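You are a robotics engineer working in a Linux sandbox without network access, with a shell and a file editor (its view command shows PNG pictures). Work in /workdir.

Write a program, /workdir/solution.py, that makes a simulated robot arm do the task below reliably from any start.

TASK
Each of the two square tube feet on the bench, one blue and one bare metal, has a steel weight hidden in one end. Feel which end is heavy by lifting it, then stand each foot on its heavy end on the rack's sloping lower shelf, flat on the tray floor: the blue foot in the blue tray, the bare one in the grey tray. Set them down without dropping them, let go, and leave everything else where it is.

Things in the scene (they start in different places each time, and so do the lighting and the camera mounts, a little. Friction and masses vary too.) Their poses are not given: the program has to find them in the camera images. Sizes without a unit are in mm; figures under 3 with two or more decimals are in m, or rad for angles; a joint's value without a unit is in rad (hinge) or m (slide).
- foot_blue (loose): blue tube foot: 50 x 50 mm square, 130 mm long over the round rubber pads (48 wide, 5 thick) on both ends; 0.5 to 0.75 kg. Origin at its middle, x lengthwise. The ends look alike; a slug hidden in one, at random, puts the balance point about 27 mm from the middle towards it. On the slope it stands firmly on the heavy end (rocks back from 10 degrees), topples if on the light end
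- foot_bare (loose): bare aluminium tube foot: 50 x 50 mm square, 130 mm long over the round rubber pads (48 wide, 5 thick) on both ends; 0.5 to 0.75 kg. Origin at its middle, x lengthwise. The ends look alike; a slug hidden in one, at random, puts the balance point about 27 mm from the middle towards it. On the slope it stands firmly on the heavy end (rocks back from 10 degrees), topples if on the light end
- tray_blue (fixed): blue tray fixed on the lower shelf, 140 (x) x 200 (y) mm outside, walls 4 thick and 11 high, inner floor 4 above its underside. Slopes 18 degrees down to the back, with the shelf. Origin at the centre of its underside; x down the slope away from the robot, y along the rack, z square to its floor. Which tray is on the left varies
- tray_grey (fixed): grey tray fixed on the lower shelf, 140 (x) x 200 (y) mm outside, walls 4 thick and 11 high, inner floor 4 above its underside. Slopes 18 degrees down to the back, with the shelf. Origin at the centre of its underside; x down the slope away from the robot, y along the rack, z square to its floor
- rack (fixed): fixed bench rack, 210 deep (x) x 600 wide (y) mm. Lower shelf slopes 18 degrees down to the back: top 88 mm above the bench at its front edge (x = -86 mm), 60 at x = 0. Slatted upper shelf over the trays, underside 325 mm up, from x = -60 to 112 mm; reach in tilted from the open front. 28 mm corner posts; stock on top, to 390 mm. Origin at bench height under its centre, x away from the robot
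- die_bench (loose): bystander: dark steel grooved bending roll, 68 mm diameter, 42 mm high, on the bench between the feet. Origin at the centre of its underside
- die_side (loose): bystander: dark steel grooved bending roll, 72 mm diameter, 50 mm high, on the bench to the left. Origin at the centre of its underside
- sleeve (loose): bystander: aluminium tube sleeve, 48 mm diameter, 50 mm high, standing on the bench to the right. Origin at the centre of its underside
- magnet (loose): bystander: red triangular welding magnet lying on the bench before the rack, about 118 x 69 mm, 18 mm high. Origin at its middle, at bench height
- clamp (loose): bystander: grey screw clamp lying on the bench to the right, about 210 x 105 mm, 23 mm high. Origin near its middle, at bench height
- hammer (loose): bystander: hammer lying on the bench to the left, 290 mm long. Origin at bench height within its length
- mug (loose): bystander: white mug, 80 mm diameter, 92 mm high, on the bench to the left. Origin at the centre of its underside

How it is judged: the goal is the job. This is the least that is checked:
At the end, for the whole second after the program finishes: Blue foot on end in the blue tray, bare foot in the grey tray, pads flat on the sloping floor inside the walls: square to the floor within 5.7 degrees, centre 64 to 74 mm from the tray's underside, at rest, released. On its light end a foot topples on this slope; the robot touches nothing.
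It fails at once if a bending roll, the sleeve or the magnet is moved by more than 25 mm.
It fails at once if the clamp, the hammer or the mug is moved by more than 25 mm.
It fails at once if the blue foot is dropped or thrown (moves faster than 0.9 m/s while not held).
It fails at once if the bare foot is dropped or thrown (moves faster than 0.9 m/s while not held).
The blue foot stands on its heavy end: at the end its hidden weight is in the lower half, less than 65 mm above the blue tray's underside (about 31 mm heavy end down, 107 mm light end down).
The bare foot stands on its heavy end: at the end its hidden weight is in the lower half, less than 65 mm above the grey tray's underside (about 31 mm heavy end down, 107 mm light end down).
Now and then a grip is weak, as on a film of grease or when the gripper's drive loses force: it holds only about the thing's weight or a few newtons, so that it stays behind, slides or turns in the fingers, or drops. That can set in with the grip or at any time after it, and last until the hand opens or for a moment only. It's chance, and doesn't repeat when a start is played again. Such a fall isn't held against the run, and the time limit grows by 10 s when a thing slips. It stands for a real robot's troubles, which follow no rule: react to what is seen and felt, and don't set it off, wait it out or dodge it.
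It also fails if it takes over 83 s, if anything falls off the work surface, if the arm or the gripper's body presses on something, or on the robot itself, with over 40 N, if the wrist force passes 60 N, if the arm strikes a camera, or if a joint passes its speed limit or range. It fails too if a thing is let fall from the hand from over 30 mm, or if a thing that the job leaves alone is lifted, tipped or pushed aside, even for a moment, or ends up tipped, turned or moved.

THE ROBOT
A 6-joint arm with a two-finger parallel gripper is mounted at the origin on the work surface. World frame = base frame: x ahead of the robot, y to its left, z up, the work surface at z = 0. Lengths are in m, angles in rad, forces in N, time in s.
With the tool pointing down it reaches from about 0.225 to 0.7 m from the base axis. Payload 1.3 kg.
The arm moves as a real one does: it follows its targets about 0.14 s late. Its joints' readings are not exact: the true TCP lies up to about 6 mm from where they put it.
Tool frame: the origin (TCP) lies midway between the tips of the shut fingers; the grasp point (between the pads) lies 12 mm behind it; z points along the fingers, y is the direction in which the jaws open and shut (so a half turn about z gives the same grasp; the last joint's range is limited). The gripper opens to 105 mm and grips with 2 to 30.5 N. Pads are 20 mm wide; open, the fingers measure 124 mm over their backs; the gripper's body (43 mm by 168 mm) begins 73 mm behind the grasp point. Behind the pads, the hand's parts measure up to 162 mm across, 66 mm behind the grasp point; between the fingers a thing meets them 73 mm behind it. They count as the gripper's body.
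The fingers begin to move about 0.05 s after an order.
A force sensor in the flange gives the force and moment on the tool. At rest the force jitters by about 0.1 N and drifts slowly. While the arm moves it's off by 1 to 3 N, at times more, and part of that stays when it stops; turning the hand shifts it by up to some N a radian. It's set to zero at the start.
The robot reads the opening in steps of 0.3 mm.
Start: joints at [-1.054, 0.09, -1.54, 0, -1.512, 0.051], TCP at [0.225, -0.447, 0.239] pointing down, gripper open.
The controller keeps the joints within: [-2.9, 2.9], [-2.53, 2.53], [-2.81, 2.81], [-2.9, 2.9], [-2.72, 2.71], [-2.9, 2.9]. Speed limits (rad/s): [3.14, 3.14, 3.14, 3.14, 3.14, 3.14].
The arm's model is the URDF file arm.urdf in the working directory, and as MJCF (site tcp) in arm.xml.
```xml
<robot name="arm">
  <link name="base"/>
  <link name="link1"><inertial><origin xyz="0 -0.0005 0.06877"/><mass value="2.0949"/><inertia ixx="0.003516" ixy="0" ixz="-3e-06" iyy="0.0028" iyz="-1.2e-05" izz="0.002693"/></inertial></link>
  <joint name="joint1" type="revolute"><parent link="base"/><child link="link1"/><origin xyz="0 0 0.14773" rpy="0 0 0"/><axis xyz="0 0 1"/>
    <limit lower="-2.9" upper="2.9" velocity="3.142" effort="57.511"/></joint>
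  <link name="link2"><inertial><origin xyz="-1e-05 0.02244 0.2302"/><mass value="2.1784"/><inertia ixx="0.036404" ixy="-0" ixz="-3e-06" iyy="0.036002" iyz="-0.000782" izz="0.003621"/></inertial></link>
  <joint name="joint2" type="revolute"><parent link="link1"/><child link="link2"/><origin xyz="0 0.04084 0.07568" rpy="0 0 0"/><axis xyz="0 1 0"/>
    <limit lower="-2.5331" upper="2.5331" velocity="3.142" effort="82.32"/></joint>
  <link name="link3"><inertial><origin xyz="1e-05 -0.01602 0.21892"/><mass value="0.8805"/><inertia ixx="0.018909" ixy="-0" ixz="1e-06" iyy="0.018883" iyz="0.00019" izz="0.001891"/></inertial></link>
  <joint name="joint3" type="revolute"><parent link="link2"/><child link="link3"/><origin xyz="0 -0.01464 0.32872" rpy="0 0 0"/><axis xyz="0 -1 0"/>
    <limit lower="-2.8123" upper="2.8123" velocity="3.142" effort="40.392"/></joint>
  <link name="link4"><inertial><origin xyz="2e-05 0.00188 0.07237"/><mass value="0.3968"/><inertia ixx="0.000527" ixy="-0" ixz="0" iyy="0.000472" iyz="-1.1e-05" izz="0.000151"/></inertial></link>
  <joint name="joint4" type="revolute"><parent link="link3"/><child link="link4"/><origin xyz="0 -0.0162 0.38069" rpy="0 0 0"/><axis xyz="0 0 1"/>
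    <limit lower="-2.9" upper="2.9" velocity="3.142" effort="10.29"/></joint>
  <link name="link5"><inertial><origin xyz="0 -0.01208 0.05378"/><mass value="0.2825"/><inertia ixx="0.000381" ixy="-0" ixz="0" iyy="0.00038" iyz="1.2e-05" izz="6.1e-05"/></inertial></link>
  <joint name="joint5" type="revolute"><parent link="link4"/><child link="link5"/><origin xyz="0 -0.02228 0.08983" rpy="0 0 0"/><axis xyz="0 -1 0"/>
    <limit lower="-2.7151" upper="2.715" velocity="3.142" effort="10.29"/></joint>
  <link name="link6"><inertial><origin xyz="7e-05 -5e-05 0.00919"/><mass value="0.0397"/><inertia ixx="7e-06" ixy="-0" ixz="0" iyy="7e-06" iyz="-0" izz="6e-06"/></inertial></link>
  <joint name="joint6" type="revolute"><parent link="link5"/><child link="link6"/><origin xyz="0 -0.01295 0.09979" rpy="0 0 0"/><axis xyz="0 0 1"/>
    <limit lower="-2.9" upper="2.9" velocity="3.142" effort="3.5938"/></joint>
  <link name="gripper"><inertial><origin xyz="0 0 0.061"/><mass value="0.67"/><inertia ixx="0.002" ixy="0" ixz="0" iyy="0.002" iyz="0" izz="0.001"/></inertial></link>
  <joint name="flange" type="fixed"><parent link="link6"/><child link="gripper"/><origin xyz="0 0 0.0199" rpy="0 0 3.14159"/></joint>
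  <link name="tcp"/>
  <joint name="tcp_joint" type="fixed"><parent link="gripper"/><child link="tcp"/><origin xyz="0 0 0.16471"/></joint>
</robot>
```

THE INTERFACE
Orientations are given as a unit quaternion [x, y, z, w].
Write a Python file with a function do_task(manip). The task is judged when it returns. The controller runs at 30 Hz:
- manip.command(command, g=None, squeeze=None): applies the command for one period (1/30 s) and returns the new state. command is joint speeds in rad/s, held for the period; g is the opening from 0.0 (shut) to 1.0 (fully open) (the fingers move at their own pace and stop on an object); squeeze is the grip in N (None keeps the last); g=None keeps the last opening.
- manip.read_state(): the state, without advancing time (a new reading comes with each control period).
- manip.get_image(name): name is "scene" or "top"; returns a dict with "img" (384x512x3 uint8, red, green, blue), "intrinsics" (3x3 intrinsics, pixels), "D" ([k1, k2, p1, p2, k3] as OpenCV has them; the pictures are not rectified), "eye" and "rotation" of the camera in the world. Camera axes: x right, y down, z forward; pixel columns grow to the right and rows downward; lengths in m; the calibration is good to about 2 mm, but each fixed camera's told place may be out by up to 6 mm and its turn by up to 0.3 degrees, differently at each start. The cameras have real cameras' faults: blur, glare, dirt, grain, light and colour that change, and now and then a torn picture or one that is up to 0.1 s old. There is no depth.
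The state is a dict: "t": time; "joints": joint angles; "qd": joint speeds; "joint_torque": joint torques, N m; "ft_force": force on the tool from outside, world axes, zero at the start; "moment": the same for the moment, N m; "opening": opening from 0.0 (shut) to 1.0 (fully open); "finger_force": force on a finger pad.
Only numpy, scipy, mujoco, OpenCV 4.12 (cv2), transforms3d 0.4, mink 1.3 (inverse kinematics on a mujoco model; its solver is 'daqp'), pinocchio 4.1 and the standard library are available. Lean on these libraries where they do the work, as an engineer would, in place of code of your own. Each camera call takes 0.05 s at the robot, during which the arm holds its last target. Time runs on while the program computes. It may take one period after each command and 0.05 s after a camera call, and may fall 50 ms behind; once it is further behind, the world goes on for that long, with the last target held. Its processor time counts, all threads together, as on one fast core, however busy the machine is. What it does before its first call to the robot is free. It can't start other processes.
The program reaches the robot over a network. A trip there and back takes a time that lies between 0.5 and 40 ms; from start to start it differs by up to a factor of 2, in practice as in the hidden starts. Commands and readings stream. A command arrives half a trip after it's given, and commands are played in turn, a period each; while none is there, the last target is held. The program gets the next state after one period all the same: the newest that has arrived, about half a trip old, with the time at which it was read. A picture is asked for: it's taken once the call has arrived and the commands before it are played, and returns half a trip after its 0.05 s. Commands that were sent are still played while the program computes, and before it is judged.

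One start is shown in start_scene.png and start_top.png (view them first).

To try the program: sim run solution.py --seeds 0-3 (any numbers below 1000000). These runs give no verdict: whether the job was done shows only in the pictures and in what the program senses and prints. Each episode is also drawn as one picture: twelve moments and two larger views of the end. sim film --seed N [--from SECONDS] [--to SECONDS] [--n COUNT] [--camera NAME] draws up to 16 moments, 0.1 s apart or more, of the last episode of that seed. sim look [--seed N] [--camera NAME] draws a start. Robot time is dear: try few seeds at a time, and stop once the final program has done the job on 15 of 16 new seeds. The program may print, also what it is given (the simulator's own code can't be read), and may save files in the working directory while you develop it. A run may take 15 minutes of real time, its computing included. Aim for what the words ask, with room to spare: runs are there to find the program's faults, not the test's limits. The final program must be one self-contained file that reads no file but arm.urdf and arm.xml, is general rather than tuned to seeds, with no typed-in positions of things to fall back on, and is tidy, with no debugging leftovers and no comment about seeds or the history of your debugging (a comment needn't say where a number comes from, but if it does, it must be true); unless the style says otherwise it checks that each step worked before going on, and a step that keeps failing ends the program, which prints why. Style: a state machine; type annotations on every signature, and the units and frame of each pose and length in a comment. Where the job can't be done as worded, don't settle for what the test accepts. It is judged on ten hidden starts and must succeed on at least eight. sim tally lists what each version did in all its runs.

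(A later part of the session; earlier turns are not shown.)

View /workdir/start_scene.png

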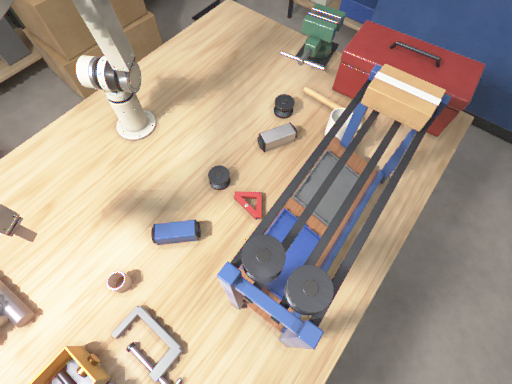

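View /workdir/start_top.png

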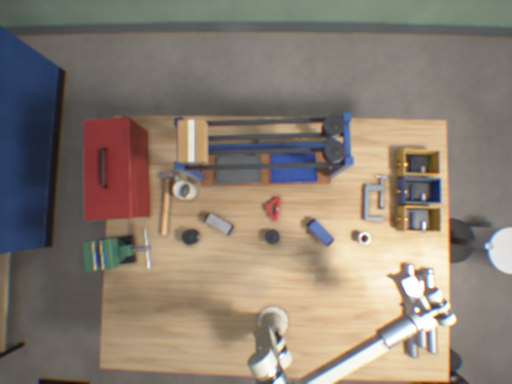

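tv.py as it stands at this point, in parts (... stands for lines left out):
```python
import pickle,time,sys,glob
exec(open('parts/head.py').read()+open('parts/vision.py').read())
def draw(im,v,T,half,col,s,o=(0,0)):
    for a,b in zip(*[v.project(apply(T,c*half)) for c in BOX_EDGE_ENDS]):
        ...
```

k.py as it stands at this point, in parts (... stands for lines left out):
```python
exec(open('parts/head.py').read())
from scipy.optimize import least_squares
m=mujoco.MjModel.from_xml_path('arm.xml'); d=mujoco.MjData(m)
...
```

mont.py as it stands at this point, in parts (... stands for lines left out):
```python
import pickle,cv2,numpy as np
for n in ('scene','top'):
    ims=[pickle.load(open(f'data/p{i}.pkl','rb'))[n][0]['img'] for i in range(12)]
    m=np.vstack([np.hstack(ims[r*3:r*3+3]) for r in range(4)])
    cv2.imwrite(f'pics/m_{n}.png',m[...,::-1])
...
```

```bash
cd /workdir; python - <<'E'
s=open('parts/vision.py').read()
a=s.index('class View:'); b=s.index('    def project(')
s=s[:a]+'''class View:
    """A calibrated picture and the maps, little affected by lighting, that models are fitted to."""

    def __init__(self, shots: Sequence[dict[str, Any]], weight: float, backdrop: View | None = None) -> None:
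        """Merge three shots. With a `backdrop`, only what differs from it gives edges and paint."""
        shot = shots[-1]
        self.weight = weight                                      # share of a fit's score
        self.eye = np.asarray(shot["eye"], float)                 # m, world
        self.axes = Rotation.from_quat(shot["rotation"]).as_matrix()
        self.intrinsics = np.asarray(shot["intrinsics"], float)   # pixels
        self.radial = np.asarray(shot["D"], float)[:2]
        a, b, c = (s["img"] for s in shots)
        median = np.maximum(np.minimum(a, b), np.minimum(np.maximum(a, b), c))   # outvotes a torn shot
        colour = cv2.log(cv2.GaussianBlur(median.astype(np.float32), (0, 0), 0.6) + 10.0)

        # Colours are taken relative to the bench, which fills most of the space the arm reaches.
        bench = grid(np.linspace(0.15, 0.55, 20), np.linspace(-0.4, 0.4, 30), [0.0])   # m, world
        red, green, blue = cv2.split(colour - np.median(self.at(colour, bench), axis=0))
        self.light, self.blueness = (red + green + blue) / 3.0, blue - red
        self.edges = [structure(self.light, self.blueness, blur) for blur in EDGE_BLURS]
        self.changed, self.darkened = np.ones_like(self.light), None
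        if backdrop is not None:
            light, blueness = self.light - backdrop.light, self.blueness - backdrop.blueness
            self.changed = ramp(np.hypot(light, 1.5 * blueness), 0.08, 0.25)
            self.darkened = ramp(-light, 0.15, 0.6)
            for tensor, blur in zip(self.edges, EDGE_BLURS):
                new = structure(light, blueness, blur)
                share = (new[..., 0] + new[..., 2]) / (tensor[..., 0] + tensor[..., 2] + 1e-9)
                tensor *= np.minimum(share, 1.0)[..., None]

    def erase(self, foot: Array) -> None:
        """Paint the foot at this pose (world) over with the colour of the bench."""
        outline = cv2.convexHull(self.project(apply(foot, BOX_CORNERS * (FOOT_HALF + 0.007))).round().astype(np.int32))
        for channel in (self.light, self.blueness):
            cv2.fillConvexPoly(channel, outline, 0.0)

'''+s[b:]
s=s.replace('''class View:''','''EDGE_BLURS = (1.6, 0.5)   # pixels, for coarse and for fine fits

# The box with corners at +-1: its corners, and its twelve edges' midpoints and ends.
BOX_CORNERS = grid(*[[-1, 1]] * 3)
BOX_EDGE_SIDES = np.array([p for p in grid(*[[-1, 0, 1]] * 3) if np.count_nonzero(p) == 2])
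BOX_EDGE_ENDS = [np.where(BOX_EDGE_SIDES == 0, end, BOX_EDGE_SIDES) for end in (-1.0, 1.0)]


def structure(light: Array, blueness: Array, blur: float) -> Array:
    """Structure tensor (xx, xy, yy) of brightness and blueness after a blur of `blur` pixels."""
    tensor = np.zeros(light.shape + (3,), np.float32)
    for channel in (light, 1.5 * blueness):
        smooth = cv2.GaussianBlur(channel, (0, 0), blur)
        gx, gy = (cv2.Sobel(smooth, cv2.CV_32F, *d, scale=(1.0 + blur) / 12.0) for d in ((1, 0), (0, 1)))
        tensor += cv2.merge([gx * gx, gx * gy, gy * gy])
    return tensor


class View:''',1)
a=s.index('# The twelve edges'); b=s.index('def climb(')
s=s[:a]+s[b:]
a=s.index('def paint(')
s=s[:a]+'''class FootFinder:
    """Fits the foot of one colour to a set of views."""

    # Sample points, in m in the foot frame: on the four sides, on the pads' faces and inside the pads.
    STATIONS = np.linspace(-0.048, 0.048, 5)
    SIDES = np.vstack([grid(STATIONS, [-0.014, 0.014], [-0.025]), grid(STATIONS, [-0.014, 0.014], [0.025]),
                       grid(STATIONS, [-0.025], [-0.014, 0.014]), grid(STATIONS, [0.025], [-0.014, 0.014])])
    NORMALS = np.array([[0, 0, -1], [0, 0, 1], [0, -1, 0], [0, 1, 0]])
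    FACES = grid([-0.064, 0.064], [-0.014, 0.014], [-0.014, 0.014])
    RIMS = grid([-0.0625, 0.0625], [-0.008, 0.008], [0.0])

    def __init__(self, views: Sequence[View], colour: str) -> None:
        self.views = views
        self.paints = [self._paint(view, colour) * view.changed for view in views]

    @staticmethod
    def _paint(view: View, colour: str) -> Array:
        """How well (0 to 1) each pixel matches the foot's side."""
        if colour == "blue":
            return ramp(view.blueness, 0.45, 0.85)
        return ramp(view.blueness, 0.03, 0.2) * ramp(-view.blueness, -0.85, -0.6) * ramp(view.light, -0.95, -0.6)

    def view_score(self, index: int, feet: Array, fine: bool) -> Array:
        """How well (0 to 1) a foot at each of the poses `feet` (N, 4, 4; world) explains one view."""
        view = self.views[index]
        eye = np.einsum("nij,ni->nj", feet[:, :3, :3], view.eye - feet[:, :3, 3])
        eye /= np.linalg.norm(eye, axis=1, keepdims=True)   # direction to the camera, foot frame
        facing = np.maximum(eye @ self.NORMALS.T, 0.0) ** 3 + 1e-6
        facing /= facing.sum(axis=1, keepdims=True)
        pixels = view.project(apply(feet, self.SIDES))
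        tint, body = ((view.sample(image, pixels).reshape(-1, 4, 10).mean(-1) * facing).sum(-1)
                      for image in (self.paints[index], view.light))

        # The pads are dark. Where a pad's face is turned away, the near side of its rim still shows.
        near = eye * [0.0, 1.0, 1.0]
        near *= 0.022 / (np.linalg.norm(near, axis=1, keepdims=True) + 1e-6)
        pixels = view.project(np.concatenate([apply(feet @ pose(near), self.RIMS), apply(feet, self.FACES)], axis=1))
        dark = ramp(np.maximum(body[:, None], -0.3) - view.sample(view.light, pixels), 0.0, 0.8)
        if view.darkened is not None:
            dark *= view.sample(view.darkened, pixels)
        rims, faces = dark[:, :4].reshape(-1, 2, 2).mean(-1), dark[:, 4:].reshape(-1, 2, 4).mean(-1)
        square_on = eye[:, :1] * [-1.0, 1.0]
        shown = np.where(square_on > 0.3, 1.0 + 3.0 * square_on, np.clip(1.0 + 1.5 * square_on, 0.0, 1.0))
        pads = (np.where(square_on > 0.3, faces, rims) * shown).sum(-1) / shown.sum(-1)
        return 0.6 * view.box_support(feet, TUBE_HALF, fine, 0.5) + 0.22 * tint + 0.18 * pads

    def score(self, feet: Array, fine: bool = True) -> Array:
        """The same over all views."""
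        return sum(view.weight * self.view_score(i, feet, fine) for i, view in enumerate(self.views))

    def best(self, feet: Array, steps: Sequence[float]) -> tuple[Array, float]:
        """Refine the most promising of the poses `feet` (world); `steps` as for `climb`."""
        scores, fits = self.score(feet, fine=False), []
        for _ in range(3):
            foot = feet[np.argmax(scores)]
            scores[np.linalg.norm(feet[:, :3, 3] - foot[:3, 3], axis=1) < 0.012] = 0.0
            foot = climb(self.score, foot, steps, 2)
            fits.append((foot, self.score(foot[None])[0]))
        foot = max(fits, key=lambda fit: fit[1])[0]

        # Each camera's calibration is off in its own way: fit them singly and average.
        singles = np.array([climb(partial(self.view_score, i, fine=True), foot, np.divide(steps, 2), 3)
                            for i in range(len(self.views))])
        weights = np.array([view.weight * self.view_score(i, singles[i:i + 1], True)[0] + 1e-9
                            for i, view in enumerate(self.views)])
        return pose(np.average(singles[:, :3, 3], axis=0, weights=weights),
                    Rotation.from_matrix(singles[:, :3, :3]).mean(weights).as_matrix()), float(weights.sum())

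    def on_plane(self, plane: Array, spots: Array, standing: bool) -> tuple[Array, float]:
        """Pose (world) and score of the foot lying or standing on `plane` (world, z its normal).

        `spots` (N, 3) are the places to try, in m in the plane's frame. A standing foot's x points down.
        """
        rest = STANDING if standing else LYING
        bases = plane @ pose(spots)
        yaws = np.arange(0.0, np.pi / (2 if standing else 1), np.pi / 12)
        bases = bases[self._likeliest(bases @ rest, (-0.02, 0.02), 900)]
        feet = (bases[:, None] @ turn("z", yaws) @ rest).reshape(-1, 4, 4)
        feet = feet[self._likeliest(feet, (-0.05, -0.025, 0.0, 0.025, 0.05), 2000)]
        return self.best(feet, (0, 0.004, 0.004, 0.12, 0, 0) if standing else (0.004, 0.004, 0, 0, 0, 0.1))

    def _likeliest(self, feet: Array, stations: Sequence[float], count: int) -> Array:
        """Indices of the `count` poses (world) whose axis looks most like the foot at `stations` (m)."""
        axis = apply(feet, grid(stations, [0.0], [0.0]))
        likeness = sum(view.weight * view.at(cv2.blur(paint + 0.5 * view.changed, (3, 3)), axis).mean(-1)
                       for view, paint in zip(self.views, self.paints))
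        return np.argsort(-likeness)[:count]

    def in_hand(self, hand: Array, held: Array) -> tuple[Array, float]:
        """Pose (hand frame) and score of the foot that the hand (world) took up at `held` (hand frame).

        It can only have slid between the pads and turned about the line through them.
        """
        slides = pose(grid(np.arange(-0.056, 0.057, 0.008), [0.0], np.arange(-0.024, 0.025, 0.008)))
        turns = turn("y", np.radians(np.arange(-90, 90, 10)))
        feet = (hand @ turns[:, None] @ pose(np.zeros(3), held[:3, :3]) @ slides).reshape(-1, 4, 4)
        foot, score = self.best(feet, (0.004, 0.004, 0.004, 0, 0.08, 0))
        return np.linalg.inv(hand) @ foot, score
'''
s=s.replace("list(",'list(').replace('''def find_trays(''','''def find_trays(''')
open('parts/vision.py','w').write(s)

s=open('parts/head.py').read()
s=s.replace('''import itertools
from dataclasses import dataclass, field
from enum import Enum, auto
''','''from collections import Counter
from dataclasses import dataclass
from enum import Enum, auto
from functools import partial
''').replace('from scipy.interpolate import CubicSpline\n','')
s='''"""Stand each tube foot on its heavy end in the tray of its colour.

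The rack, trays and feet are found by fitting their shapes to both cameras' pictures. A foot is
gripped at its middle and lifted a little; the moment at the wrist tells the heavy end. It is then
carried to the front of the rack, checked in the hand, moved in and lowered until it is felt to land.
A foot that slips is put down, or looked for where it fell, and taken up afresh.

Lengths are in m, angles in rad, forces in N and times in s. A pose is a 4 x 4 matrix; the frame it
is given in is named in brackets. The world frame is the robot's base frame, z up from the bench.
"""
'''+s+'''

def unit(vector: Array) -> Array:
    return vector / (np.linalg.norm(vector) + 1e-12)


# A foot's pose (m) in the frame of the surface it rests on.
LYING = pose([0.0, 0.0, FOOT_HALF[2]])
STANDING = pose([0.0, 0.0, FOOT_HALF[0]]) @ turn("y", np.pi / 2)   # its x points down
'''
open('parts/head.py','w').write(s)

s=open('parts/arm.py').read()
s=s.replace("JOINT_RANGE = np.array([2.9, 2.53, 2.81, 2.9, 2.71, 2.9]) - 0.06   # rad, plus or minus, with a margin",
"JOINT_RANGE = np.array([2.82, 2.45, 2.65, 2.82, 2.0, 2.82])   # rad either way: clear of the stops and of itself")
s=s.replace('''    def solve(self''','''    def links(self, joints: Array, names: Sequence[str]) -> list[Array]:
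        """Poses (world) of the named links at the given joint angles (rad)."""
        self.config.update(joints)
        return [pose(body.xpos, body.xmat.reshape(3, 3)) for body in map(self.config.data.body, names)]

    def solve(self''')
s=s.replace('''    def recent(self''','''    @property
    def gap(self) -> float:
        """Measured distance between the pads, in m."""
        return self.readings[-1]["opening"] * STROKE

    def recent(self''')
s=s.replace('''    def follow(self''','''    def set_jaws(self, opening: float, squeeze: float) -> None:
        """Move the jaws towards `opening` (m) with `squeeze` (N), and wait until they stop."""
        self.opening, self.squeeze = opening, squeeze
        self.wait(0.25)
        for _ in range(45):
            if np.ptp([reading["opening"] for reading in self.readings[-4:]]) * STROKE < 0.0005:
                break
            self.step(self.joints)

    def follow(self''')
a=s.index('    def look(')
s=s[:a]+'''    def look(self, backdrops: Sequence[View | None] = (None, None)) -> list[View]:
        """Fresh views from both cameras."""
        shots = [[self.manip.get_image(name) for name in CAMERAS] for _ in range(3)]
        return [View(*args) for args in zip(zip(*shots), CAMERAS.values(), backdrops)]
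'''
s=s.replace('''PERIOD = 1.0''','''CAMERAS = {"scene": 0.65, "top": 0.35}        # share of a fit's score: the sharper one counts for more
PERIOD = 1.0''')
open('parts/arm.py','w').write(s)
E
cat > parts/plan.py <<'E'


# ---------------------------------------------------------------------------------- planning

CLUTTER_TOP = 0.095     # m, world z that no loose thing on the bench reaches
TRANSIT_Z = 0.11        # m, world z that hand and load stay above while they swing
OPEN_GAP = 0.088        # m, jaws' opening on the way to and from a foot
ENTRY_HEIGHT = 0.035    # m, a foot's pad above the tray floor on the way in
DOOR_X = -0.165         # m, tray x of the grasp point when the hand is just outside the rack
STAND_X = -0.010        # m, tray x where a foot is stood

# Spheres (x, y, z, radius; m, link frame) that wrap the forearm and the wrist.
LINK_SPHERES = {
    "link3": grid([0.0], [-0.016], np.linspace(0.15, 0.38, 6), [0.042]),
    "link4": grid([0.0], [0.0], [0.045, 0.09], [0.045]),
    "link5": np.array([[0.0, -0.013, 0.0, 0.05], [0.0, -0.013, 0.05, 0.032], [0.0, -0.013, 0.09, 0.032]]),
}
BODY_POINTS = grid([-0.022, 0.022], np.linspace(-0.084, 0.084, 8), np.linspace(-0.15, -0.068, 4))   # m, hand
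FOOT_POINTS = grid(np.linspace(-1, 1, 6), [-1, 1], [-1, 1]) * FOOT_HALF                             # m, foot


def hand_points(gap: float, held: Array | None = None) -> Array:
    """Points (m, hand frame) on the hand, its jaws `gap` m apart, and on a foot at `held` (hand frame)."""
    backs = gap / 2 + 0.01
    fingers = grid([-0.01, 0.01], [-backs, -gap / 2, gap / 2, backs], np.linspace(-0.05, GRASP_DEPTH, 4))
    return np.vstack([BODY_POINTS, fingers] + ([] if held is None else [apply(held, FOOT_POINTS)]))


def box_distance(points: Array, box: Array, half: Array) -> Array:
    """Signed distance (m) of points (world) from the box at `box` (world) with half sizes `half` (m)."""
    beyond = np.abs((points - box[:3, 3]) @ box[:3, :3]) - half
    return np.linalg.norm(np.maximum(beyond, 0.0), axis=-1) + np.minimum(beyond.max(axis=-1), 0.0)


def pad_low_point(foot: Array, normal: Array) -> Array:
    """The point (m, world) of the foot's +x pad that meets a surface with this normal (world) first."""
    axis = foot[:3, 0]
    return foot[:3, 3] + FOOT_HALF[0] * axis - 0.024 * unit(normal - (normal @ axis) * axis)


@dataclass
class Route:
    """A swing through free space, then straight moves up to a hand pose. Both are joint paths (rad)."""
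    swing: Array
    approach: Array


class Planner:
    """Finds collision-free ways to take a foot up and to put it down."""

    def __init__(self, kin: Kinematics, rack: Array, backdrops: Sequence[View]) -> None:
        self.kin, self.rack, self.backdrops = kin, rack, backdrops
        self.shelf = rack @ pose([0.0, 0.0, SHELF_Z]) @ turn("y", SLOPE)   # world, z square to the lower shelf
        self.fixtures = [   # boxes: pose (world), half sizes (m)
            (self.shelf @ pose([0.012, 0.0, TRAY_RIM - 0.018]), np.array([0.103, RAIL_Y, 0.018])),
            (rack @ pose([0.026, 0.0, 0.358]), np.array([0.092, 0.306, 0.033])),
            (rack @ pose([0.104, 0.0, 0.035]), np.array([0.014, RAIL_Y, 0.035])),
            (pose([0.0, 0.0, 0.15]), np.array([0.08, 0.08, 0.15])),
        ] + [(rack @ pose([x, y, 0.18]), np.array([0.014, 0.014, 0.18]))
             for x in (SLAT_X[0], SLAT_X[-1]) for y in (-RAIL_Y, RAIL_Y)]
        self.others: list[Array] = []   # poses (world) of the feet to keep clear of
        self.not_bench = [cv2.dilate(np.maximum(ramp(np.abs(v.blueness), 0.18, 0.35), ramp(-v.light, 0.7, 1.0)),
                                     np.ones((3, 3))) for v in backdrops]

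    def in_rack(self, point: Array) -> bool:
        """Whether a point (m, world) is over the lower shelf or about to be."""
        x, y, z = apply(np.linalg.inv(self.shelf), point[None])[0]
        return bool(x > DOOR_X + 0.03 and abs(y) < RAIL_Y and z > 0.0)

    def clear(self, path: Array, points: Array, margin: float, floor: float = 0.0) -> bool:
        """Whether arm and `points` (m, hand frame) stay `margin` m from obstacles and above world z `floor`."""
        centres = [np.vstack([apply(link, spheres[:, :3]) for link, spheres in
                              zip(self.kin.links(q, list(LINK_SPHERES)), LINK_SPHERES.values())]
                             + [apply(self.kin.hand(q), points)]) for q in path]
        radii = np.concatenate([s[:, 3] + 0.008 for s in LINK_SPHERES.values()] + [np.zeros(len(points))])
        centres = np.array(centres)
        boxes = self.fixtures + [(foot, FOOT_HALF) for foot in self.others]
        return bool(np.all(centres[..., 2] - radii > floor)) and all(
            np.all(box_distance(centres, *box) - radii > margin) for box in boxes)

    def clutter(self, points: Array) -> Array:
        """How many of the points (..., P, 3; m, world) both cameras saw taken by a thing on the bench."""
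        taken = np.min([view.at(mask, points) for view, mask in zip(self.backdrops, self.not_bench)], axis=0)
        before_rack = (points - self.rack[:3, 3]) @ self.rack[:3, 0] < SHELF_FRONT - 0.01
        return (taken * before_rack * (points[..., 2] < CLUTTER_TOP)).sum(axis=-1)

    def swing(self, start: Array, goal: Array, points: Array) -> Array | None:
        """Joint path (rad) between two postures, bowed back and up as far as it takes to stay clear."""
        s = np.linspace(0.0, 1.0, max(9, int(np.abs(goal - start).max() / 0.08)))[:, None]
        for shoulder, elbow in ((0, 0), (-0.07, -0.06), (-0.15, -0.12), (-0.12, 0.0), (-0.28, -0.22),
                                (-0.28, -0.05), (-0.45, -0.3), (-0.45, 0.0), (-0.7, -0.3)):
            path = start + s * (goal - start) + np.sin(np.pi * s) * [0, shoulder, elbow, 0, 0, 0]
            if np.all(np.abs(path) < JOINT_RANGE) and self.clear(path[1:-1], points, 0.02, TRANSIT_Z):
                return path
        return None

    def ways_out(self, hand: Array, points: Array, rise: float) -> Iterator[list[Array]]:
        """Alternative series of hand poses (world) that lead from `hand` to where a swing can begin.

        In the rack the hand rises by `rise` m from the shelf and backs out along it.
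        """
        if self.in_rack(hand[:3, 3]):
            down_slope, _, normal, origin = self.shelf[:3].T
            heading = unit(hand[:3, 2] - (hand[:3, 2] @ normal) * normal)
            depth = (hand[:3, 3] - origin) @ down_slope - DOOR_X + 0.015
            raised = pose(rise * normal) @ hand
            for direction in (heading, down_slope):
                if direction @ down_slope > 0.7:
                    yield [raised, pose(-direction * depth / (direction @ down_slope)) @ raised]
            return
        for back in (0.0, 0.07):
            backed = hand @ pose([0.0, 0.0, -back])
            lift = max(TRANSIT_Z + 0.012 - apply(backed, points)[:, 2].min(), 0.0)
            yield [backed, pose([0.0, 0.0, lift]) @ backed]

    def leave(self, joints: Array, points: Array, rise: float, margin: float) -> Array | None:
        """Joint path (rad) along the first way out that keeps `margin` m from obstacles."""
        for hands in self.ways_out(self.kin.hand(joints), points, rise):
            path = self.kin.line(joints, *hands)
            if path is not None and self.clear(path[2:], points, margin):
                return path
        return None

    def route(self, start: Array, hands: Sequence[Array], points: Array, rise: float) -> Route | None:
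        """The route from the posture `start` (rad) to any of `hands` (world) with least joint travel."""
        options = []
        for hand in hands:
            for joints in self.kin.postures(hand):
                path = self.leave(joints, points, rise, 0.004)
                if path is not None:
                    travel = np.abs(path[-1] - start)
                    strain = np.abs(np.diff(path, axis=0)).max(axis=1).sum()
                    options.append((travel.max() + 0.3 * travel[3] + 3.0 * strain, path[::-1]))
        for _, approach in sorted(options, key=lambda option: option[0]):
            swing = self.swing(start, approach[0], points)
            if swing is not None:
                return Route(swing, approach)
        return None

    def grasp(self, start: Array, foot: Array) -> tuple[Route, float] | None:
        """Route to a grip on two sides of the foot (world), and the jaws' opening (m) for it.

        The grip is at the middle and square to the foot, unless something is in the way of that.
        """
        axis, middle = foot[:3, 0], foot[:3, 3]
        up = self.shelf[:3, 2] if self.in_rack(middle) else np.array([0.0, 0.0, 1.0])
        options = []
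        for jaw in (side for side in foot[:3, 1:3].T if abs(side @ up) < 0.5):
            down = unit((up @ jaw) * jaw - up)
            square = pose(middle, np.column_stack([np.cross(jaw, down), jaw, down]))
            for tilt, shift, rise, gap in grid(np.radians(np.arange(-75, 76, 15)), [0, -0.014, 0.014, -0.026, 0.026],
                                               [0.002, 0.011], [OPEN_GAP, 0.072]):
                hand = pose(shift * axis + rise * up) @ square @ turn("y", tilt)
                points = apply(hand, hand_points(gap))
                if hand[2, 2] > -0.4 or box_distance(points[:len(BODY_POINTS)], foot, FOOT_HALF).min() < 0.006:
                    continue
                if all(box_distance(points, *box).min() > 0.003 for box in self.fixtures[:3]):
                    cost = 4 * abs(hand[:3, 2] @ axis) + 40 * abs(shift) + 50 * rise + 30 * (OPEN_GAP - gap)
                    options.append((cost, hand, gap, points))
        if not options:
            return None
        costs, hands, gaps, points = map(np.array, zip(*options))
        for i in np.argsort(costs + 0.4 * self.clutter(points))[:60]:
            route = self.route(start, [hands[i], hands[i] @ turn("z", np.pi)], hand_points(gaps[i]), 0.055)
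            if route is not None:
                return route, float(gaps[i])
        return None

    def to_tray(self, start: Array, tray: Array, held: Array) -> Route | None:
        """Route that stands the foot at `held` (hand frame, heavy end +x) in the tray (world)."""
        spot = tray @ pose([STAND_X, 0.0, TRAY_FLOOR + 0.012])   # just short of touching
        hands = spot @ turn("z", np.radians(np.arange(0, 360, 10))) @ STANDING @ np.linalg.inv(held)
        facing = hands[:, :3, 2] @ tray[:3, :3]                  # the fingers' direction, tray frame
        usable = (np.abs(np.arctan2(facing[:, 1], facing[:, 0])) < np.radians(25)) & (facing[:, 2] < 0.25)
        return self.route(start, hands[usable], hand_points(2 * FOOT_HALF[1], held), ENTRY_HEIGHT - 0.012)

    def to_bench(self, start: Array, held: Array, may_stand: bool) -> Route | None:
        """Route that brings the foot at `held` (hand frame) to just over a free patch of bench."""
        rests = [LYING, LYING @ turn("x", np.pi)] + [STANDING] * may_stand
        grips = [rest @ np.linalg.inv(held) for rest in rests]   # hand poses, frame of the patch
        grip = min(grips, key=lambda g: g[2, 2])                 # the one that points down most steeply
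        grip = turn("z", -np.arctan2(grip[1, 2], grip[0, 2])) @ grip
        here = self.kin.hand(start)[:3, 3]
        reach, bearing = grid(np.arange(0.3, 0.54, 0.04), np.arange(-0.9, 0.91, 0.1)).T
        patches = turn("z", bearing) @ pose(np.outer(reach, [1.0, 0.0, 0.0]))
        points = hand_points(STROKE, held)
        room = grid(np.linspace(-0.1, 0.1, 9), np.linspace(-0.07, 0.07, 7), [0.015])   # m, patch frame
        costs = (self.clutter(apply(patches, room)) + self.clutter(apply(patches @ grip, points))
                 + 5.0 * np.linalg.norm(patches[:, :2, 3] - here[:2], axis=1))
        for foot in self.others:
            costs += 20.0 * (np.linalg.norm(patches[:, :2, 3] - foot[:2, 3], axis=1) < 0.17)
        for patch in patches[np.argsort(costs)[:40]]:
            route = self.route(start, [pose([0.0, 0.0, 0.012]) @ patch @ grip], points, 0.0)
            if route is not None:
                return route
        return None
E
cat > parts/job.py <<'E'


# ---------------------------------------------------------------------------------- the job

FIRM, GENTLE = 30.0, 4.0    # N, grip for carrying, and grip that lets a foot settle between the pads
LEAST_WEIGHT = 4.2          # N, a little under the lightest foot's
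SENSOR = np.array([0.0, 0.0, -0.16])   # m, hand frame, the point about which moments are read
UP = np.array([0.0, 0.0, 1.0])
MOST_TRIES = 4              # of any one step for one foot


class State(Enum):
    SURVEY = auto()     # find the rack, the trays and the feet
    CHOOSE = auto()     # go on to the next foot, or finish
    GRASP = auto()      # close the hand on it
    WEIGH = auto()      # lift it a little and feel which end is heavy
    CARRY = auto()      # bring it to the front of its tray, heavy end down
    INSPECT = auto()    # see whether it has moved in the hand
    INSERT = auto()     # move it in over the tray
    SET_DOWN = auto()   # lower it by feel and let go
    VERIFY = auto()     # see whether it stands
    PUT_BACK = auto()   # take a foot that is badly held to a free patch of bench
    LAY_DOWN = auto()   # lower it where it is and let go
    SEARCH = auto()     # move the arm out of view and find the feet again
    DONE = auto()


class GiveUp(Exception):
    """The job cannot go on; the message says why."""


@dataclass
class Foot:
    colour: str
    tray: Array            # pose (world) of the tray it belongs in
    pose: Array            # pose (world) where it last rested
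    placed: bool = False


class Job:
    """The state machine: each state is the method of that name, which returns the next state."""

    def __init__(self, manip: Any) -> None:
        self.arm = Arm(manip)
        self.kin = self.arm.kin
        self.lookout = self.arm.joints.copy()   # rad, a posture that leaves the cameras a free view
        self.feet: list[Foot] = []
        self.foot: Foot | None = None           # the one being worked on
        self.planner: Planner
        self.held = np.eye(4)                   # its pose (hand frame); once weighed, the heavy end is +x
        self.weighed = False
        self.weight = 0.0                       # N
        self.tare = (np.zeros(3), np.zeros(3))  # force (N) and moment (N m), world axes, to compare with
        self.tries: Counter[tuple[State, str]] = Counter()

    def run(self) -> None:
        state = State.SURVEY
        while state is not State.DONE:
            key = (state, self.foot.colour if self.foot else "")
            self.tries[key] += 1
            if self.tries[key] > MOST_TRIES and state is not State.CHOOSE:
                raise GiveUp(f"step {state.name} keeps failing")
            state = getattr(self, state.name.lower())()

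    # ------------------------------------------------------------------------------ states

    def survey(self) -> State:
        views = self.arm.look()
        rack, support = find_rack(views)
        trays = find_trays(views, rack)
        if support < 0.25 or trays is None:
            return self.note("the rack and its trays are not clearly seen", State.SURVEY)
        self.feet = []
        for colour, tray in trays.items():
            spots = self.bench_spots(rack, SHELF_FRONT - 0.03, [foot.pose for foot in self.feet])
            found, score = FootFinder(views, colour).on_plane(np.eye(4), spots, standing=False)
            if score < 0.42:
                return self.note(f"the {colour} foot is not clearly seen", State.SURVEY)
            self.feet.append(Foot(colour, tray, found))
        for view in views:
            for foot in self.feet:
                view.erase(foot.pose)
        self.planner = Planner(self.kin, rack, views)
        return State.CHOOSE

    def choose(self) -> State:
        waiting = [foot for foot in self.feet if not foot.placed]
        if not waiting:
            return State.DONE
        self.foot = min(waiting, key=lambda foot: np.linalg.norm(foot.pose[:3, 3] - self.arm.hand[:3, 3]))
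        self.planner.others = [foot.pose for foot in self.feet if foot is not self.foot]
        return State.GRASP

    def grasp(self) -> State:
        arm = self.arm
        plan = self.planner.grasp(arm.joints, self.foot.pose)
        if plan is None:
            return self.note("there is no way to reach it", State.SEARCH)
        route, arm.opening = plan
        arm.follow(route.swing, 0.5, rate=1.6)
        arm.wait(0.3)
        if arm.follow(route.approach, 0.1, ease=0.4, stop=self.bump(8.0)):
            return self.note("the hand met something on its way in", State.SEARCH)
        arm.wait(0.5)
        self.take_tare()
        arm.set_jaws(0.0, FIRM)
        if abs(arm.gap - 2 * FOOT_HALF[1]) > 0.004:
            return self.note(f"the jaws stopped at {arm.gap * 1000:.0f} mm", State.SEARCH)

        # Closing has centred the foot between the pads and squared it to them.
        seen = np.linalg.inv(arm.hand) @ self.foot.pose
        axis = unit(seen[:3, 0] * [1.0, 0.0, 1.0])
        self.held = pose(seen[:3, 3] * [1.0, 0.0, 1.0]) @ turn("y", np.arctan2(-axis[2], axis[0]))
        self.weighed = False
        return State.WEIGH

    def weigh(self) -> State:
        arm = self.arm
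        self.shift(0.02 * UP, 0.06)
        arm.wait(0.65)
        force, moment = self.load(9)
        self.weight = -force[2]
        if self.lost() or self.weight < LEAST_WEIGHT or arm.recent("finger_force", 3) < FIRM / 2:
            return self.note(f"the grip is weak (it carries {self.weight:.1f} N)", State.LAY_DOWN)

        hand = arm.hand
        foot, jaw = hand @ self.held, hand[:3, 1]
        if foot[2, 0] < -0.8:   # a foot comes to stand only after hanging by its light end
            self.weighed = True
        elif hand[2, 2] < -0.8:
            # The moment about the jaws' axis tells how far along the foot its weight acts.
            per_metre = np.cross(-self.weight * UP, jaw)
            middle = foot[:3, 3] - apply(hand, SENSOR[None])[0]
            balance = (moment @ jaw - middle @ per_metre) / (foot[:3, 0] @ per_metre)   # m, foot x
            if abs(abs(balance) - BALANCE) > 0.015:
                return self.note(f"it balances {balance * 1000:.0f} mm from its middle", State.LAY_DOWN)
            self.held = (self.held @ turn("y", 0.0 if balance > 0 else np.pi)
                         @ pose([abs(balance) - BALANCE, 0.0, 0.0]))
            self.weighed = True
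            self.note(f"it weighs {self.weight:.1f} N, {abs(balance) * 1000:.0f} mm from its middle", State.CARRY)

        path = self.planner.leave(arm.joints, hand_points(arm.gap, self.held), 0.02, 0.0)
        if path is None:
            return self.note("there is no room to lift it", State.LAY_DOWN)
        self.take_tare()

        def slipping() -> bool:
            return self.lost() or abs(self.load(4)[1] @ jaw) > 0.1 + 0.4 * (1.0 + hand[2, 2])

        if arm.follow(path, 0.15, stop=slipping):
            return self.note("it slipped while being lifted", State.LAY_DOWN)
        return State.CARRY if self.weighed else State.PUT_BACK

    def carry(self) -> State:
        route = self.planner.to_tray(self.arm.joints, self.foot.tray, self.held)
        if route is None:
            return self.note("it cannot be stood in the tray with this grip", State.PUT_BACK)
        if self.arm.follow(route.swing, 0.3, rate=1.4, ease=0.6, stop=self.lost):
            return self.note("it fell on the way", State.SEARCH)
        return State.INSPECT

    def inspect(self) -> State:
        arm = self.arm
        arm.wait(0.55)
        self.take_tare()
        views = arm.look(self.planner.backdrops)
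        seen, score = FootFinder(views, self.foot.colour).in_hand(arm.hand, self.held)
        arm.wait(0.1)
        if self.lost():
            return self.note("it fell in front of the rack", State.SEARCH)
        angle = np.arccos(np.clip(seen[:3, 0] @ self.held[:3, 0], -1.0, 1.0))
        slide = np.linalg.norm((seen[:3, 3] - self.held[:3, 3])[[0, 2]])
        if score < 0.25:
            return self.note("it is not clearly seen in the hand", State.INSPECT)
        if angle > np.radians(7) or slide > 0.016:
            self.held = pose([0.0, -seen[1, 3], 0.0]) @ seen
            self.note(f"it has turned {np.degrees(angle):.0f} degrees and slid {slide * 1000:.0f} mm", State.INSERT)
        if angle > np.radians(60):   # too far to be sure which end is which
            self.weighed = False
            return State.PUT_BACK
        upright = -(arm.hand @ self.held)[:3, 0] @ self.foot.tray[:3, 2]
        return State.INSERT if upright > np.cos(np.radians(26)) else State.CARRY

    def insert(self) -> State:
        arm, tray = self.arm, self.foot.tray
        normal, hand = tray[:3, 2], arm.hand
        foot = hand @ self.held
        height = (pad_low_point(foot, normal) - tray[:3, 3]) @ normal - TRAY_FLOOR
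        across = apply(tray, np.array([[STAND_X, 0.0, 0.0]]))[0] - (foot[:3, 3] + FOOT_HALF[0] * foot[:3, 0])
        level = pose((ENTRY_HEIGHT - height) * normal) @ hand
        over = pose(across - (across @ normal) * normal) @ level
        path = self.kin.line(arm.joints, level, over, pose((0.018 - ENTRY_HEIGHT) * normal) @ over)
        if path is None or not self.planner.clear(path, hand_points(arm.gap, self.held), 0.002):
            return self.note("it does not fit in as it is held", State.CARRY)
        bumped = self.bump(5.0)
        if not arm.follow(path, 0.13, ease=0.4, stop=lambda: self.lost() or bumped()):
            return State.SET_DOWN
        arm.follow(np.array([arm.joints, arm.readings[-1]["joints"]]), 0.15, ease=0.1)
        arm.wait(0.2)
        if self.lost():
            return self.note("it fell on the way in", State.SEARCH)
        self.withdraw(self.held, 0.03)
        return self.note("it touched something on the way in", State.INSPECT)

    def set_down(self) -> State:
        arm, tray = self.arm, self.foot.tray
        normal = tray[:3, 2]
        arm.wait(0.2)
        landed = self.shift(-0.04 * normal, 0.016, stop=lambda: self.lost() or self.load(2)[0] @ normal > 4.0)
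        if self.lost():
            return self.note("it fell over the tray", State.SEARCH)
        if not landed:
            self.withdraw(self.held, 0.055)
            return self.note("it did not meet the tray floor", State.INSPECT)
        self.roll_flat(self.turned_since_tare())
        arm.wait(0.2)
        arm.squeeze = GENTLE
        arm.wait(0.4)
        self.foot.pose = arm.hand @ self.held
        self.release()
        return State.VERIFY

    def verify(self) -> State:
        self.arm.wait(0.2)
        views = self.arm.look(self.planner.backdrops)
        self.foot.placed = True
        for foot in self.feet:
            if foot.placed and not self.stands(views, foot):
                foot.placed = False
                return self.note(f"the {foot.colour} foot is not seen standing", State.SEARCH)
        return self.note("it stands in its tray", State.CHOOSE)

    def put_back(self) -> State:
        route = self.planner.to_bench(self.arm.joints, self.held, self.weighed)
        if route is None:
            raise GiveUp("there is nowhere to put the foot down")
        if self.arm.follow(route.swing, 0.3, rate=1.4, ease=0.6, stop=self.lost):
            return self.note("it fell on the way", State.SEARCH)
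        return State.LAY_DOWN

    def lay_down(self) -> State:
        """However the foot now hangs, lower it until it lands, then let it settle between the pads."""
        arm = self.arm
        arm.wait(0.3)
        if not self.lost():
            self.take_tare()
            lowest = apply(arm.hand, hand_points(arm.gap))[:, 2].min()   # m, world
            ground = self.foot.pose[2, 3] - FOOT_HALF[2] if self.planner.in_rack(arm.hand[:3, 3]) else 0.0
            end = arm.hand[2, 3] - lowest + ground + 0.008               # m, world z of the grasp point
            for squeeze, push in ((FIRM, 4.0), (GENTLE, 18.0)):
                arm.squeeze = squeeze
                self.shift(min(end - arm.hand[2, 3], 0.0) * UP, 0.035,
                           stop=lambda: self.lost() or self.load(2)[0][2] > push)
            arm.wait(0.2)
        return State.SEARCH

    def search(self) -> State:
        arm = self.arm
        self.release()
        self.planner.others = []
        path = self.planner.swing(arm.joints, self.lookout, hand_points(OPEN_GAP))
        if path is None:
            raise GiveUp("the arm cannot be moved out of the cameras' view")
        arm.follow(path, 0.6, rate=1.8)
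        arm.wait(0.25)
        views = arm.look(self.planner.backdrops)
        for foot in sorted(self.feet, key=lambda foot: foot is self.foot):
            if not self.locate(views, foot):
                return self.note(f"the {foot.colour} foot is not found", State.SEARCH)
        return State.CHOOSE

    # ------------------------------------------------------------------------------ seeing

    @staticmethod
    def bench_spots(rack: Array, limit: float, taken: Sequence[Array]) -> Array:
        """Places (m, world) within reach, short of rack x `limit` (m), and away from the poses `taken`."""
        spots = grid(np.arange(0.0, 0.75, 0.007), np.arange(-0.7, 0.7, 0.007), [0.0])
        reach = np.linalg.norm(spots, axis=1)
        keep = (reach > 0.2) & (reach < 0.72) & ((spots - rack[:3, 3]) @ rack[:3, 0] < limit)
        for other in taken:
            keep &= box_distance(spots + [0.0, 0.0, other[2, 3]], other, FOOT_HALF) > 0.02
        return spots[keep]

    @staticmethod
    def inside(foot: Array, tray: Array) -> bool:
        """Whether a foot standing at this pose (world) is within the walls of the tray (world)."""
        x, y, _ = apply(np.linalg.inv(tray), foot[None, :3, 3])[0]
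        return bool(np.all(np.abs([x, y]) < TRAY_HALF - 0.02))

    def stands(self, views: Sequence[View], foot: Foot) -> bool:
        """Whether the foot is seen standing in its tray, about where it was let go."""
        floor = foot.tray @ pose([0.0, 0.0, TRAY_FLOOR])
        below = apply(np.linalg.inv(floor), foot.pose[None, :3, 3])[0] * [1.0, 1.0, 0.0]
        near = below + grid(*[np.arange(-0.024, 0.025, 0.006)] * 2, [0.0])
        found, score = FootFinder(views, foot.colour).on_plane(floor, near, standing=True)
        return score > 0.25 and self.inside(found, foot.tray)

    def locate(self, views: Sequence[View], foot: Foot) -> bool:
        """Find the foot lying or standing on the bench or the lower shelf; returns whether it was found."""
        if foot.placed and self.stands(views, foot):
            return True
        taken = [other.pose for other in self.feet if other is not foot and other is not self.foot]
        bench = self.bench_spots(self.planner.rack, SHELF_FRONT, taken)
        floor = self.planner.shelf @ pose([0.0, 0.0, TRAY_FLOOR])
        shelf = grid(np.arange(-0.08, 0.09, 0.007), np.arange(-0.25, 0.25, 0.007), [0.0])
        for other in taken:
            shelf = shelf[np.linalg.norm(apply(floor, shelf) - other[:3, 3], axis=1) > 0.09]
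        finder = FootFinder(views, foot.colour)
        fits = [(*finder.on_plane(plane, spots, standing), standing and plane is floor)
                for plane, spots in ((np.eye(4), bench), (floor, shelf)) for standing in (False, True)]
        found, score, on_slope = max(fits, key=lambda fit: fit[1])
        if score < 0.25:
            return False
        # On the slope it can only stand on its heavy end.
        foot.pose, foot.placed = found, on_slope and self.inside(found, foot.tray)
        return True

    # ------------------------------------------------------------------------------ feeling

    def take_tare(self) -> None:
        self.tare = (self.arm.recent("ft_force", 8), self.arm.recent("moment", 8))

    def load(self, count: int) -> tuple[Array, Array]:
        """Change in force (N) and moment (N m), world axes, since the tare, over `count` readings."""
        return self.arm.recent("ft_force", count) - self.tare[0], self.arm.recent("moment", count) - self.tare[1]

    def bump(self, limit: float) -> Callable[[], bool]:
        """A test for the force having changed by over `limit` N from what it is now."""
        rest = self.arm.recent("ft_force", 5)
        return lambda: bool(np.linalg.norm(self.arm.recent("ft_force", 3) - rest) > limit)

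    def lost(self) -> bool:
        """Whether the jaws have closed further than a foot lets them."""
        return self.arm.gap < 2 * FOOT_HALF[1] - 0.008

    def turned_since_tare(self) -> Array:
        """The foot's pose (hand frame), allowing for a swing towards plumb felt before it touched down."""
        hand = self.arm.hand
        jaw = hand[:3, 1]
        change = (np.mean([reading["moment"] for reading in self.arm.readings[-17:-7]], axis=0) - self.tare[1]) @ jaw
        if abs(change) < 0.028:
            return self.held
        balance = apply(hand @ self.held, np.array([[BALANCE, 0.0, 0.0]]))[0] - hand[:3, 3]   # m, world axes
        aside = balance @ unit(np.cross(-UP, jaw))
        plumb = np.arctan2(aside, -balance[2])   # rad about the jaws' axis that would leave it hanging
        share = np.clip(-change / (self.weight * aside), 0.0, 1.0) if abs(aside) > 0.002 else 0.0
        return turn("y", share * np.clip(plumb, -SLOPE, SLOPE)) @ self.held

    # ------------------------------------------------------------------------------ moving

    def shift(self, offset: Array, speed: float, stop: Callable[[], bool] | None = None) -> bool:
        """Move the hand straight by `offset` (m, world) at `speed` m/s; returns whether `stop` ended it."""
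        path = self.kin.line(self.arm.joints, pose(offset) @ self.arm.hand)
        if path is None:
            raise GiveUp("a straight move is out of the arm's range")
        return self.arm.follow(path, speed, ease=0.25, stop=stop)

    def roll_flat(self, held: Array) -> None:
        """Roll a foot (hand frame) that has landed on the rim of its pad over until the pad is flat."""
        self.held = held
        hand, normal = self.arm.hand, self.foot.tray[:3, 2]
        foot = hand @ held
        roll = Rotation.align_vectors(normal, -foot[:3, 0])[0]
        if roll.magnitude() < np.radians(4):
            return
        self.note(f"it landed {np.degrees(roll.magnitude()):.0f} degrees off square", State.SET_DOWN)
        pivot = pad_low_point(foot, normal)
        hands = [pose(pivot, (roll ** s).as_matrix()) @ pose(-pivot) @ hand for s in (1 / 3, 2 / 3, 1.0)]
        path = self.kin.line(self.arm.joints, *hands)
        if path is None:
            raise GiveUp("the arm cannot roll the foot flat")
        self.arm.follow(path, 0.04, rate=0.6, ease=0.3, stop=self.bump(20.0))

    def withdraw(self, held: Array | None, rise: float) -> None:
        """Move to where a swing can begin, with a foot at `held` (hand frame) or none; `rise` in m."""
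        points = hand_points(self.arm.gap, held)
        for margin in (0.0, -0.015):   # the obstacles are drawn generously, so the hand may start within one
            path = self.planner.leave(self.arm.joints, points, rise, margin)
            if path is not None:
                self.arm.follow(path, 0.16, ease=0.4)
                return
        raise GiveUp("the hand has no way out")

    def release(self) -> None:
        """Open the jaws and move clear."""
        self.arm.set_jaws(max(self.arm.opening, OPEN_GAP if self.arm.opening == 0.0 else 0.0), FIRM)
        if self.arm.gap < 2 * FOOT_HALF[1] + 0.01:
            raise GiveUp("the jaws do not open")
        self.withdraw(None, 0.012)

    def note(self, message: str, state: State) -> State:
        """Print what happened and pass the next state on."""
        subject = f"{self.foot.colour} foot: " if self.foot else ""
        print(f"{self.arm.readings[-1]['t']:5.1f} s  {subject}{message}")
        return state


def do_task(manip: Any) -> None:
    try:
        Job(manip).run()
    except GiveUp as reason:
        print(f"stopped: {reason}")
    else:
        print("both feet stand in their trays")
E
cat > parts/dev.py <<'E'

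# ---- development harness (not part of the solution)
import pickle,os,time,traceback
FAULT=None
exec(open('fault.py').read())
class Spy:
    def __init__(s,m): s.m=m; s.imgs=[]; s.state=None; s.t0=0; s.t=0; s.weak=None; s.used=False; s.ev=[]; s.job=None
    def read_state(s): return s.m.read_state()
    def get_image(s,n):
        r=s.m.get_image(n); s.imgs.append((s.state,s.t,n,r,s.job.arm.hand,s.job.held.copy(),s.job.foot and s.job.foot.colour)); return r
    def command(s,c,g=None,squeeze=None):
        for f in s.faults:
            st,nth,dt,dur,mode=f
            if s.state==st and s.count[st]==nth and s.t-s.t0>=dt and f not in s.done:
                s.done.append(f); s.weak=(s.t+dur,mode); print('   INJECT',f,round(s.t,2))
        if s.weak and (s.t>s.weak[0] or g>0.1): s.weak=None
        if s.weak:
            if s.weak[1]=='drop': g=0.5
            else: squeeze=s.weak[1]
        r=s.m.command(c,g=g,squeeze=squeeze); s.t=r['t']; return r
def do_task(manip):
    spy=Spy(manip); job=Job(spy); spy.job=job; spy.count=Counter(); spy.done=[]
    e=manip.get_image('scene')['eye']; tag='%04d%04d'%(int(e[0]*1e6)%10000,int(e[2]*1e6)%10000)
    spy.faults=FAULT or []
    print('tag',tag)
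    for st in State:
        n=st.name.lower()
        if hasattr(job,n):
            def w(f=getattr(job,n),n=n):
                spy.state=n; spy.t0=spy.t; spy.count[n]+=1; spy.ev.append((n,len(job.arm.readings),spy.t)); return f()
            setattr(job,n,w)
    for name in ('on_plane','in_hand'):
        def w(self,*a,f=getattr(FootFinder,name),name=name,**k):
            r=f(self,*a,**k)
            if name=='in_hand': d=np.linalg.inv(a[1])@r[0]; print('      in_hand',d[:3,3].round(3),round(np.degrees(np.arctan2(-d[2,0],d[0,0])),1),round(r[1],2))
            else: print('      fit',spy.state,r[0][:3,3].round(3),r[0][:3,0].round(2),round(r[1],2))
            return r
        setattr(FootFinder,name,w)
    def tst(f=job.turned_since_tare):
        a=job.arm; j=a.hand[:3,1]; print('      touchdown dm',round((np.mean([r["moment"] for r in a.readings[-17:-7]],0)-job.tare[1])@j,3),'h',round(((np.linalg.inv(job.foot.tray)@job.kin.hand(a.readings[-1]['joints'])@job.held)[2,3]-.069)*1000,1),'q',a.joints.round(2)); return f()
    job.turned_since_tare=tst
    try: job.run(); print('DONE')
    except GiveUp as r: print('GIVEUP',r)
    except Exception: print(traceback.format_exc())
    print(' '.join('%s@%.1f'%(n,t) for n,_,t in spy.ev))
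    pickle.dump(dict(r=job.arm.readings,ev=spy.ev,imgs=spy.imgs),open('data/r%s_%d.pkl'%(tag,len(os.listdir('data'))),'wb'))
E
echo "FAULT=None" > fault.py
cat > build.sh <<'E'
cd /workdir; cat parts/head.py parts/vision.py parts/arm.py parts/plan.py parts/job.py > solution.py
cat solution.py > dev.py; python - <<'P'
s=open('/workdir/parts/dev.py').read().replace("exec(open('fault.py').read())",open('/workdir/fault.py').read())
open('/workdir/dev.py','a').write(s)
P
E
sh build.sh
cat > tp.py <<'E'
# offline: survey and planning on the saved starts, all foot yaws and both heavy ends
import pickle,time
from solution import *
class Fake:
    def __init__(s,d): s.d=d; s.i=0
    def read_state(s): return s.d['s']
    def get_image(s,n): s.i+=1; return s.d[n][(s.i-1)//2%4]
np.set_printoptions(precision=2,suppress=True,linewidth=170)
for i in range(12):
    j=Job(Fake(pickle.load(open(f'data/p{i}.pkl','rb')))); t=time.process_time(); print(i,j.survey(),round(time.process_time()-t,2))
    for f in j.feet:
        P=j.planner; P.others=[o.pose for o in j.feet if o is not f]
        t=time.process_time(); r,gap=P.grasp(j.lookout,f.pose); t1=time.process_time()-t
        q=r.approach[-1]; H=j.kin.hand(q); held=np.linalg.inv(H)@f.pose; 
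        out=[]
        for fl in (0,np.pi):
            h=pose(held[:3,3])@turn('y',fl); l=P.leave(q,hand_points(.05,h),.02,0); t=time.process_time(); R=P.to_tray(l[-1],f.tray,h)
            if R is None: out.append(None); continue
            xyz=np.array([j.kin.hand(a)[:3,3] for a in R.swing])
            out.append((R.approach[-1][3:],round(np.abs(R.swing[-1]-R.swing[0]).max(),1),xyz[:,2].max().round(2),round(time.process_time()-t,2)))
        print('  ',f.colour,gap,held[:3,3]*1000,H[2,2].round(2),q[3:],round(t1,2),*out)
E
OPENBLAS_NUM_THREADS=1 python tp.py
```

```text
0 State.CHOOSE 0.52
   blue 0.088 [-0. -0.  2.] -1.0 [ 0.   -1.03  1.47] 0.07 (array([ 1.81, -0.75,  1.08]), np.float64(1.6), np.float64(0.22), 0.06) (array([-0.29,  0.43,  0.23]), np.float64(1.6), np.float64(0.23), 0.07)
   bare 0.088 [0. 0. 2.] -1.0 [ 0.   -1.04 -0.62] 0.07 (array([-1.88, -0.82, -0.94]), np.float64(1.6), np.float64(0.24), 0.06) (array([ 0.24,  0.39, -0.14]), np.float64(1.5), np.float64(0.23), 0.07)
1 State.CHOOSE 0.59
   blue 0.088 [ 0. -0.  2.] -1.0 [ 0.   -1.04  0.71] 0.07 (array([ 1.8 , -0.76,  1.09]), np.float64(1.6), np.float64(0.22), 0.06) (array([-0.33,  0.44,  0.25]), np.float64(1.6), np.float64(0.24), 0.07)
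   bare 0.088 [ 0. -0.  2.] -1.0 [-0.   -1.04  0.54] 0.08 (array([-1.9 , -0.82, -0.93]), np.float64(1.6), np.float64(0.21), 0.1) (array([-1.9 , -0.82,  2.21]), np.float64(1.6), np.float64(0.24), 0.11)
2 State.CHOOSE 0.5
   blue 0.088 [ 0. -0.  2.] -1.0 [ 0.   -1.03  0.98] 0.07 (array([ 1.69, -0.86,  1.15]), np.float64(1.5), np.float64(0.22), 0.07) (array([-0.03,  0.41, -0.03]), np.float64(1.5), np.float64(0.22), 0.06)
   bare 0.088 [ 0. -0.  2.] -1.0 [-0.   -1.04  0.55] 0.07 (array([-2.06, -0.73, -0.84]), np.float64(1.7), np.float64(0.22), 0.07) (array([-0.15,  0.43,  0.18]), np.float64(1.6), np.float64(0.23), 0.07)
3 State.CHOOSE 0.55
   blue 0.088 [ 0. -0.  2.] -1.0 [-0.   -1.05  0.8 ] 0.11 (array([ 1.83, -0.73,  1.08]), np.float64(1.6), np.float64(0.22), 0.06) (array([-0.23,  0.42,  0.18]), np.float64(1.6), np.float64(0.23), 0.06)
   bare 0.088 [ 0. -0.  2.] -1.0 [-0.   -1.05  1.38] 0.07 (array([0.88, 0.46, 2.43]), np.float64(1.8), np.float64(0.24), 0.06) (array([-1.87, -0.83,  2.19]), np.float64(1.6), np.float64(0.24), 0.07)
4 State.CHOOSE 0.49
   blue 0.088 [0. 0. 2.] -1.0 [ 0.   -1.04 -1.32] 0.07 (array([-0.52,  0.47, -2.74]), np.float64(1.7), np.float64(0.25), 0.06) (array([ 1.73, -0.81, -2.01]), np.float64(1.5), np.float64(0.22), 0.07)
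   bare 0.088 [0. 0. 2.] -1.0 [ 0.   -1.04 -1.08] 0.07 (array([-1.98, -0.77, -0.89]), np.float64(1.7), np.float64(0.24), 0.06) (array([0.01, 0.4 , 0.05]), np.float64(1.5), np.float64(0.22), 0.06)
5 State.CHOOSE 0.46
   blue 0.088 [ 0. -0.  2.] -1.0 [ 0.   -1.03  0.59] 0.08 (array([ 1.88, -0.7 ,  1.04]), np.float64(1.6), np.float64(0.22), 0.06) (array([-0.1 ,  0.41,  0.08]), np.float64(1.5), np.float64(0.22), 0.07)
   bare 0.088 [ 0. -0.  2.] -1.0 [ 0.   -1.04  1.39] 0.07 (array([1.  , 0.49, 2.34]), np.float64(1.8), np.float64(0.24), 0.06) (array([-1.8 , -0.87,  2.16]), np.float64(1.6), np.float64(0.23), 0.07)
6 State.CHOOSE 0.42
   blue 0.088 [ 0. -0.  2.] -1.0 [ 0.   -1.03  0.27] 0.06 (array([-1.86, -0.83, -0.96]), np.float64(1.6), np.float64(0.21), 0.06) (array([-1.86, -0.83,  2.18]), np.float64(1.8), np.float64(0.23), 0.07)
   bare 0.088 [0. 0. 2.] -1.0 [-0.   -1.06  0.24] 0.06 (array([ 1.85, -0.72,  1.07]), np.float64(1.6), np.float64(0.22), 0.07) (array([-0.18,  0.42,  0.14]), np.float64(1.6), np.float64(0.23), 0.08)
7 State.CHOOSE 0.46
   blue 0.088 [0. 0. 2.] -1.0 [-0.   -1.06  0.24] 0.07 (array([-1.96, -0.77, -0.9 ]), np.float64(1.7), np.float64(0.22), 0.07) (array([0.04, 0.4 , 0.03]), np.float64(1.5), np.float64(0.23), 0.07)
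   bare 0.088 [0. 0. 2.] -1.0 [ 0.   -1.02 -1.19] 0.07 (array([-0.51,  0.47, -2.75]), np.float64(1.7), np.float64(0.25), 0.06) (array([ 1.74, -0.81, -2.01]), np.float64(1.5), np.float64(0.22), 0.06)
8 State.CHOOSE 0.48
   blue 0.088 [0. 0. 2.] -1.0 [ 0.   -1.03 -1.02] 0.07 (array([-1.94, -0.78, -0.91]), np.float64(1.7), np.float64(0.24), 0.06) (array([ 0.09,  0.4 , -0.01]), np.float64(1.5), np.float64(0.22), 0.06)
   bare 0.088 [ 0. -0.  2.] -1.0 [ 0.   -1.03  0.15] 0.06 (array([ 1.77, -0.78,  1.11]), np.float64(1.5), np.float64(0.22), 0.05) (array([ 0.27,  0.39, -0.27]), np.float64(1.5), np.float64(0.23), 0.06)
9 State.CHOOSE 0.41
   blue 0.088 [-0.  0.  2.] -1.0 [-0.   -1.06 -1.39] 0.07 (array([-2.08, -0.71, -0.83]), np.float64(1.7), np.float64(0.25), 0.06) (array([ 0.48,  0.4 , -0.39]), np.float64(1.6), np.float64(0.22), 0.07)
   bare 0.088 [ 0. -0.  2.] -1.0 [-0.   -1.04  0.93] 0.06 (array([ 1.67, -0.86,  1.17]), np.float64(1.5), np.float64(0.22), 0.06) (array([-0.07,  0.4 ,  0.  ]), np.float64(1.6), np.float64(0.22), 0.06)
10 State.CHOOSE 0.43
   blue 0.088 [0. 0. 2.] -1.0 [-0.   -1.05 -0.35] 0.07 (array([ 1.78, -0.76,  1.11]), np.float64(1.6), np.float64(0.22), 0.07) (array([ 1.78, -0.76, -2.03]), np.float64(1.6), np.float64(0.22), 0.07)
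   bare 0.088 [ 0. -0.  2.] -1.0 [-0.   -1.05  1.26] 0.07 (array([0.74, 0.42, 2.54]), np.float64(1.7), np.float64(0.23), 0.07) (array([-1.94, -0.78,  2.23]), np.float64(1.7), np.float64(0.24), 0.06)
11 State.CHOOSE 0.43
   blue 0.088 [ 0. -0.  2.] -1.0 [ 0.   -1.02 -0.62] 0.07 (array([-1.85, -0.85, -0.95]), np.float64(1.6), np.float64(0.23), 0.05) (array([ 0.34,  0.4 , -0.22]), np.float64(1.5), np.float64(0.23), 0.06)
   bare 0.088 [ 0. -0.  2.] -1.0 [ 0.   -1.02 -0.27] 0.06 (array([ 1.83, -0.75,  1.06]), np.float64(1.6), np.float64(0.22), 0.06) (array([ 1.83, -0.75, -2.08]), np.float64(1.6), np.float64(0.22), 0.06)
```

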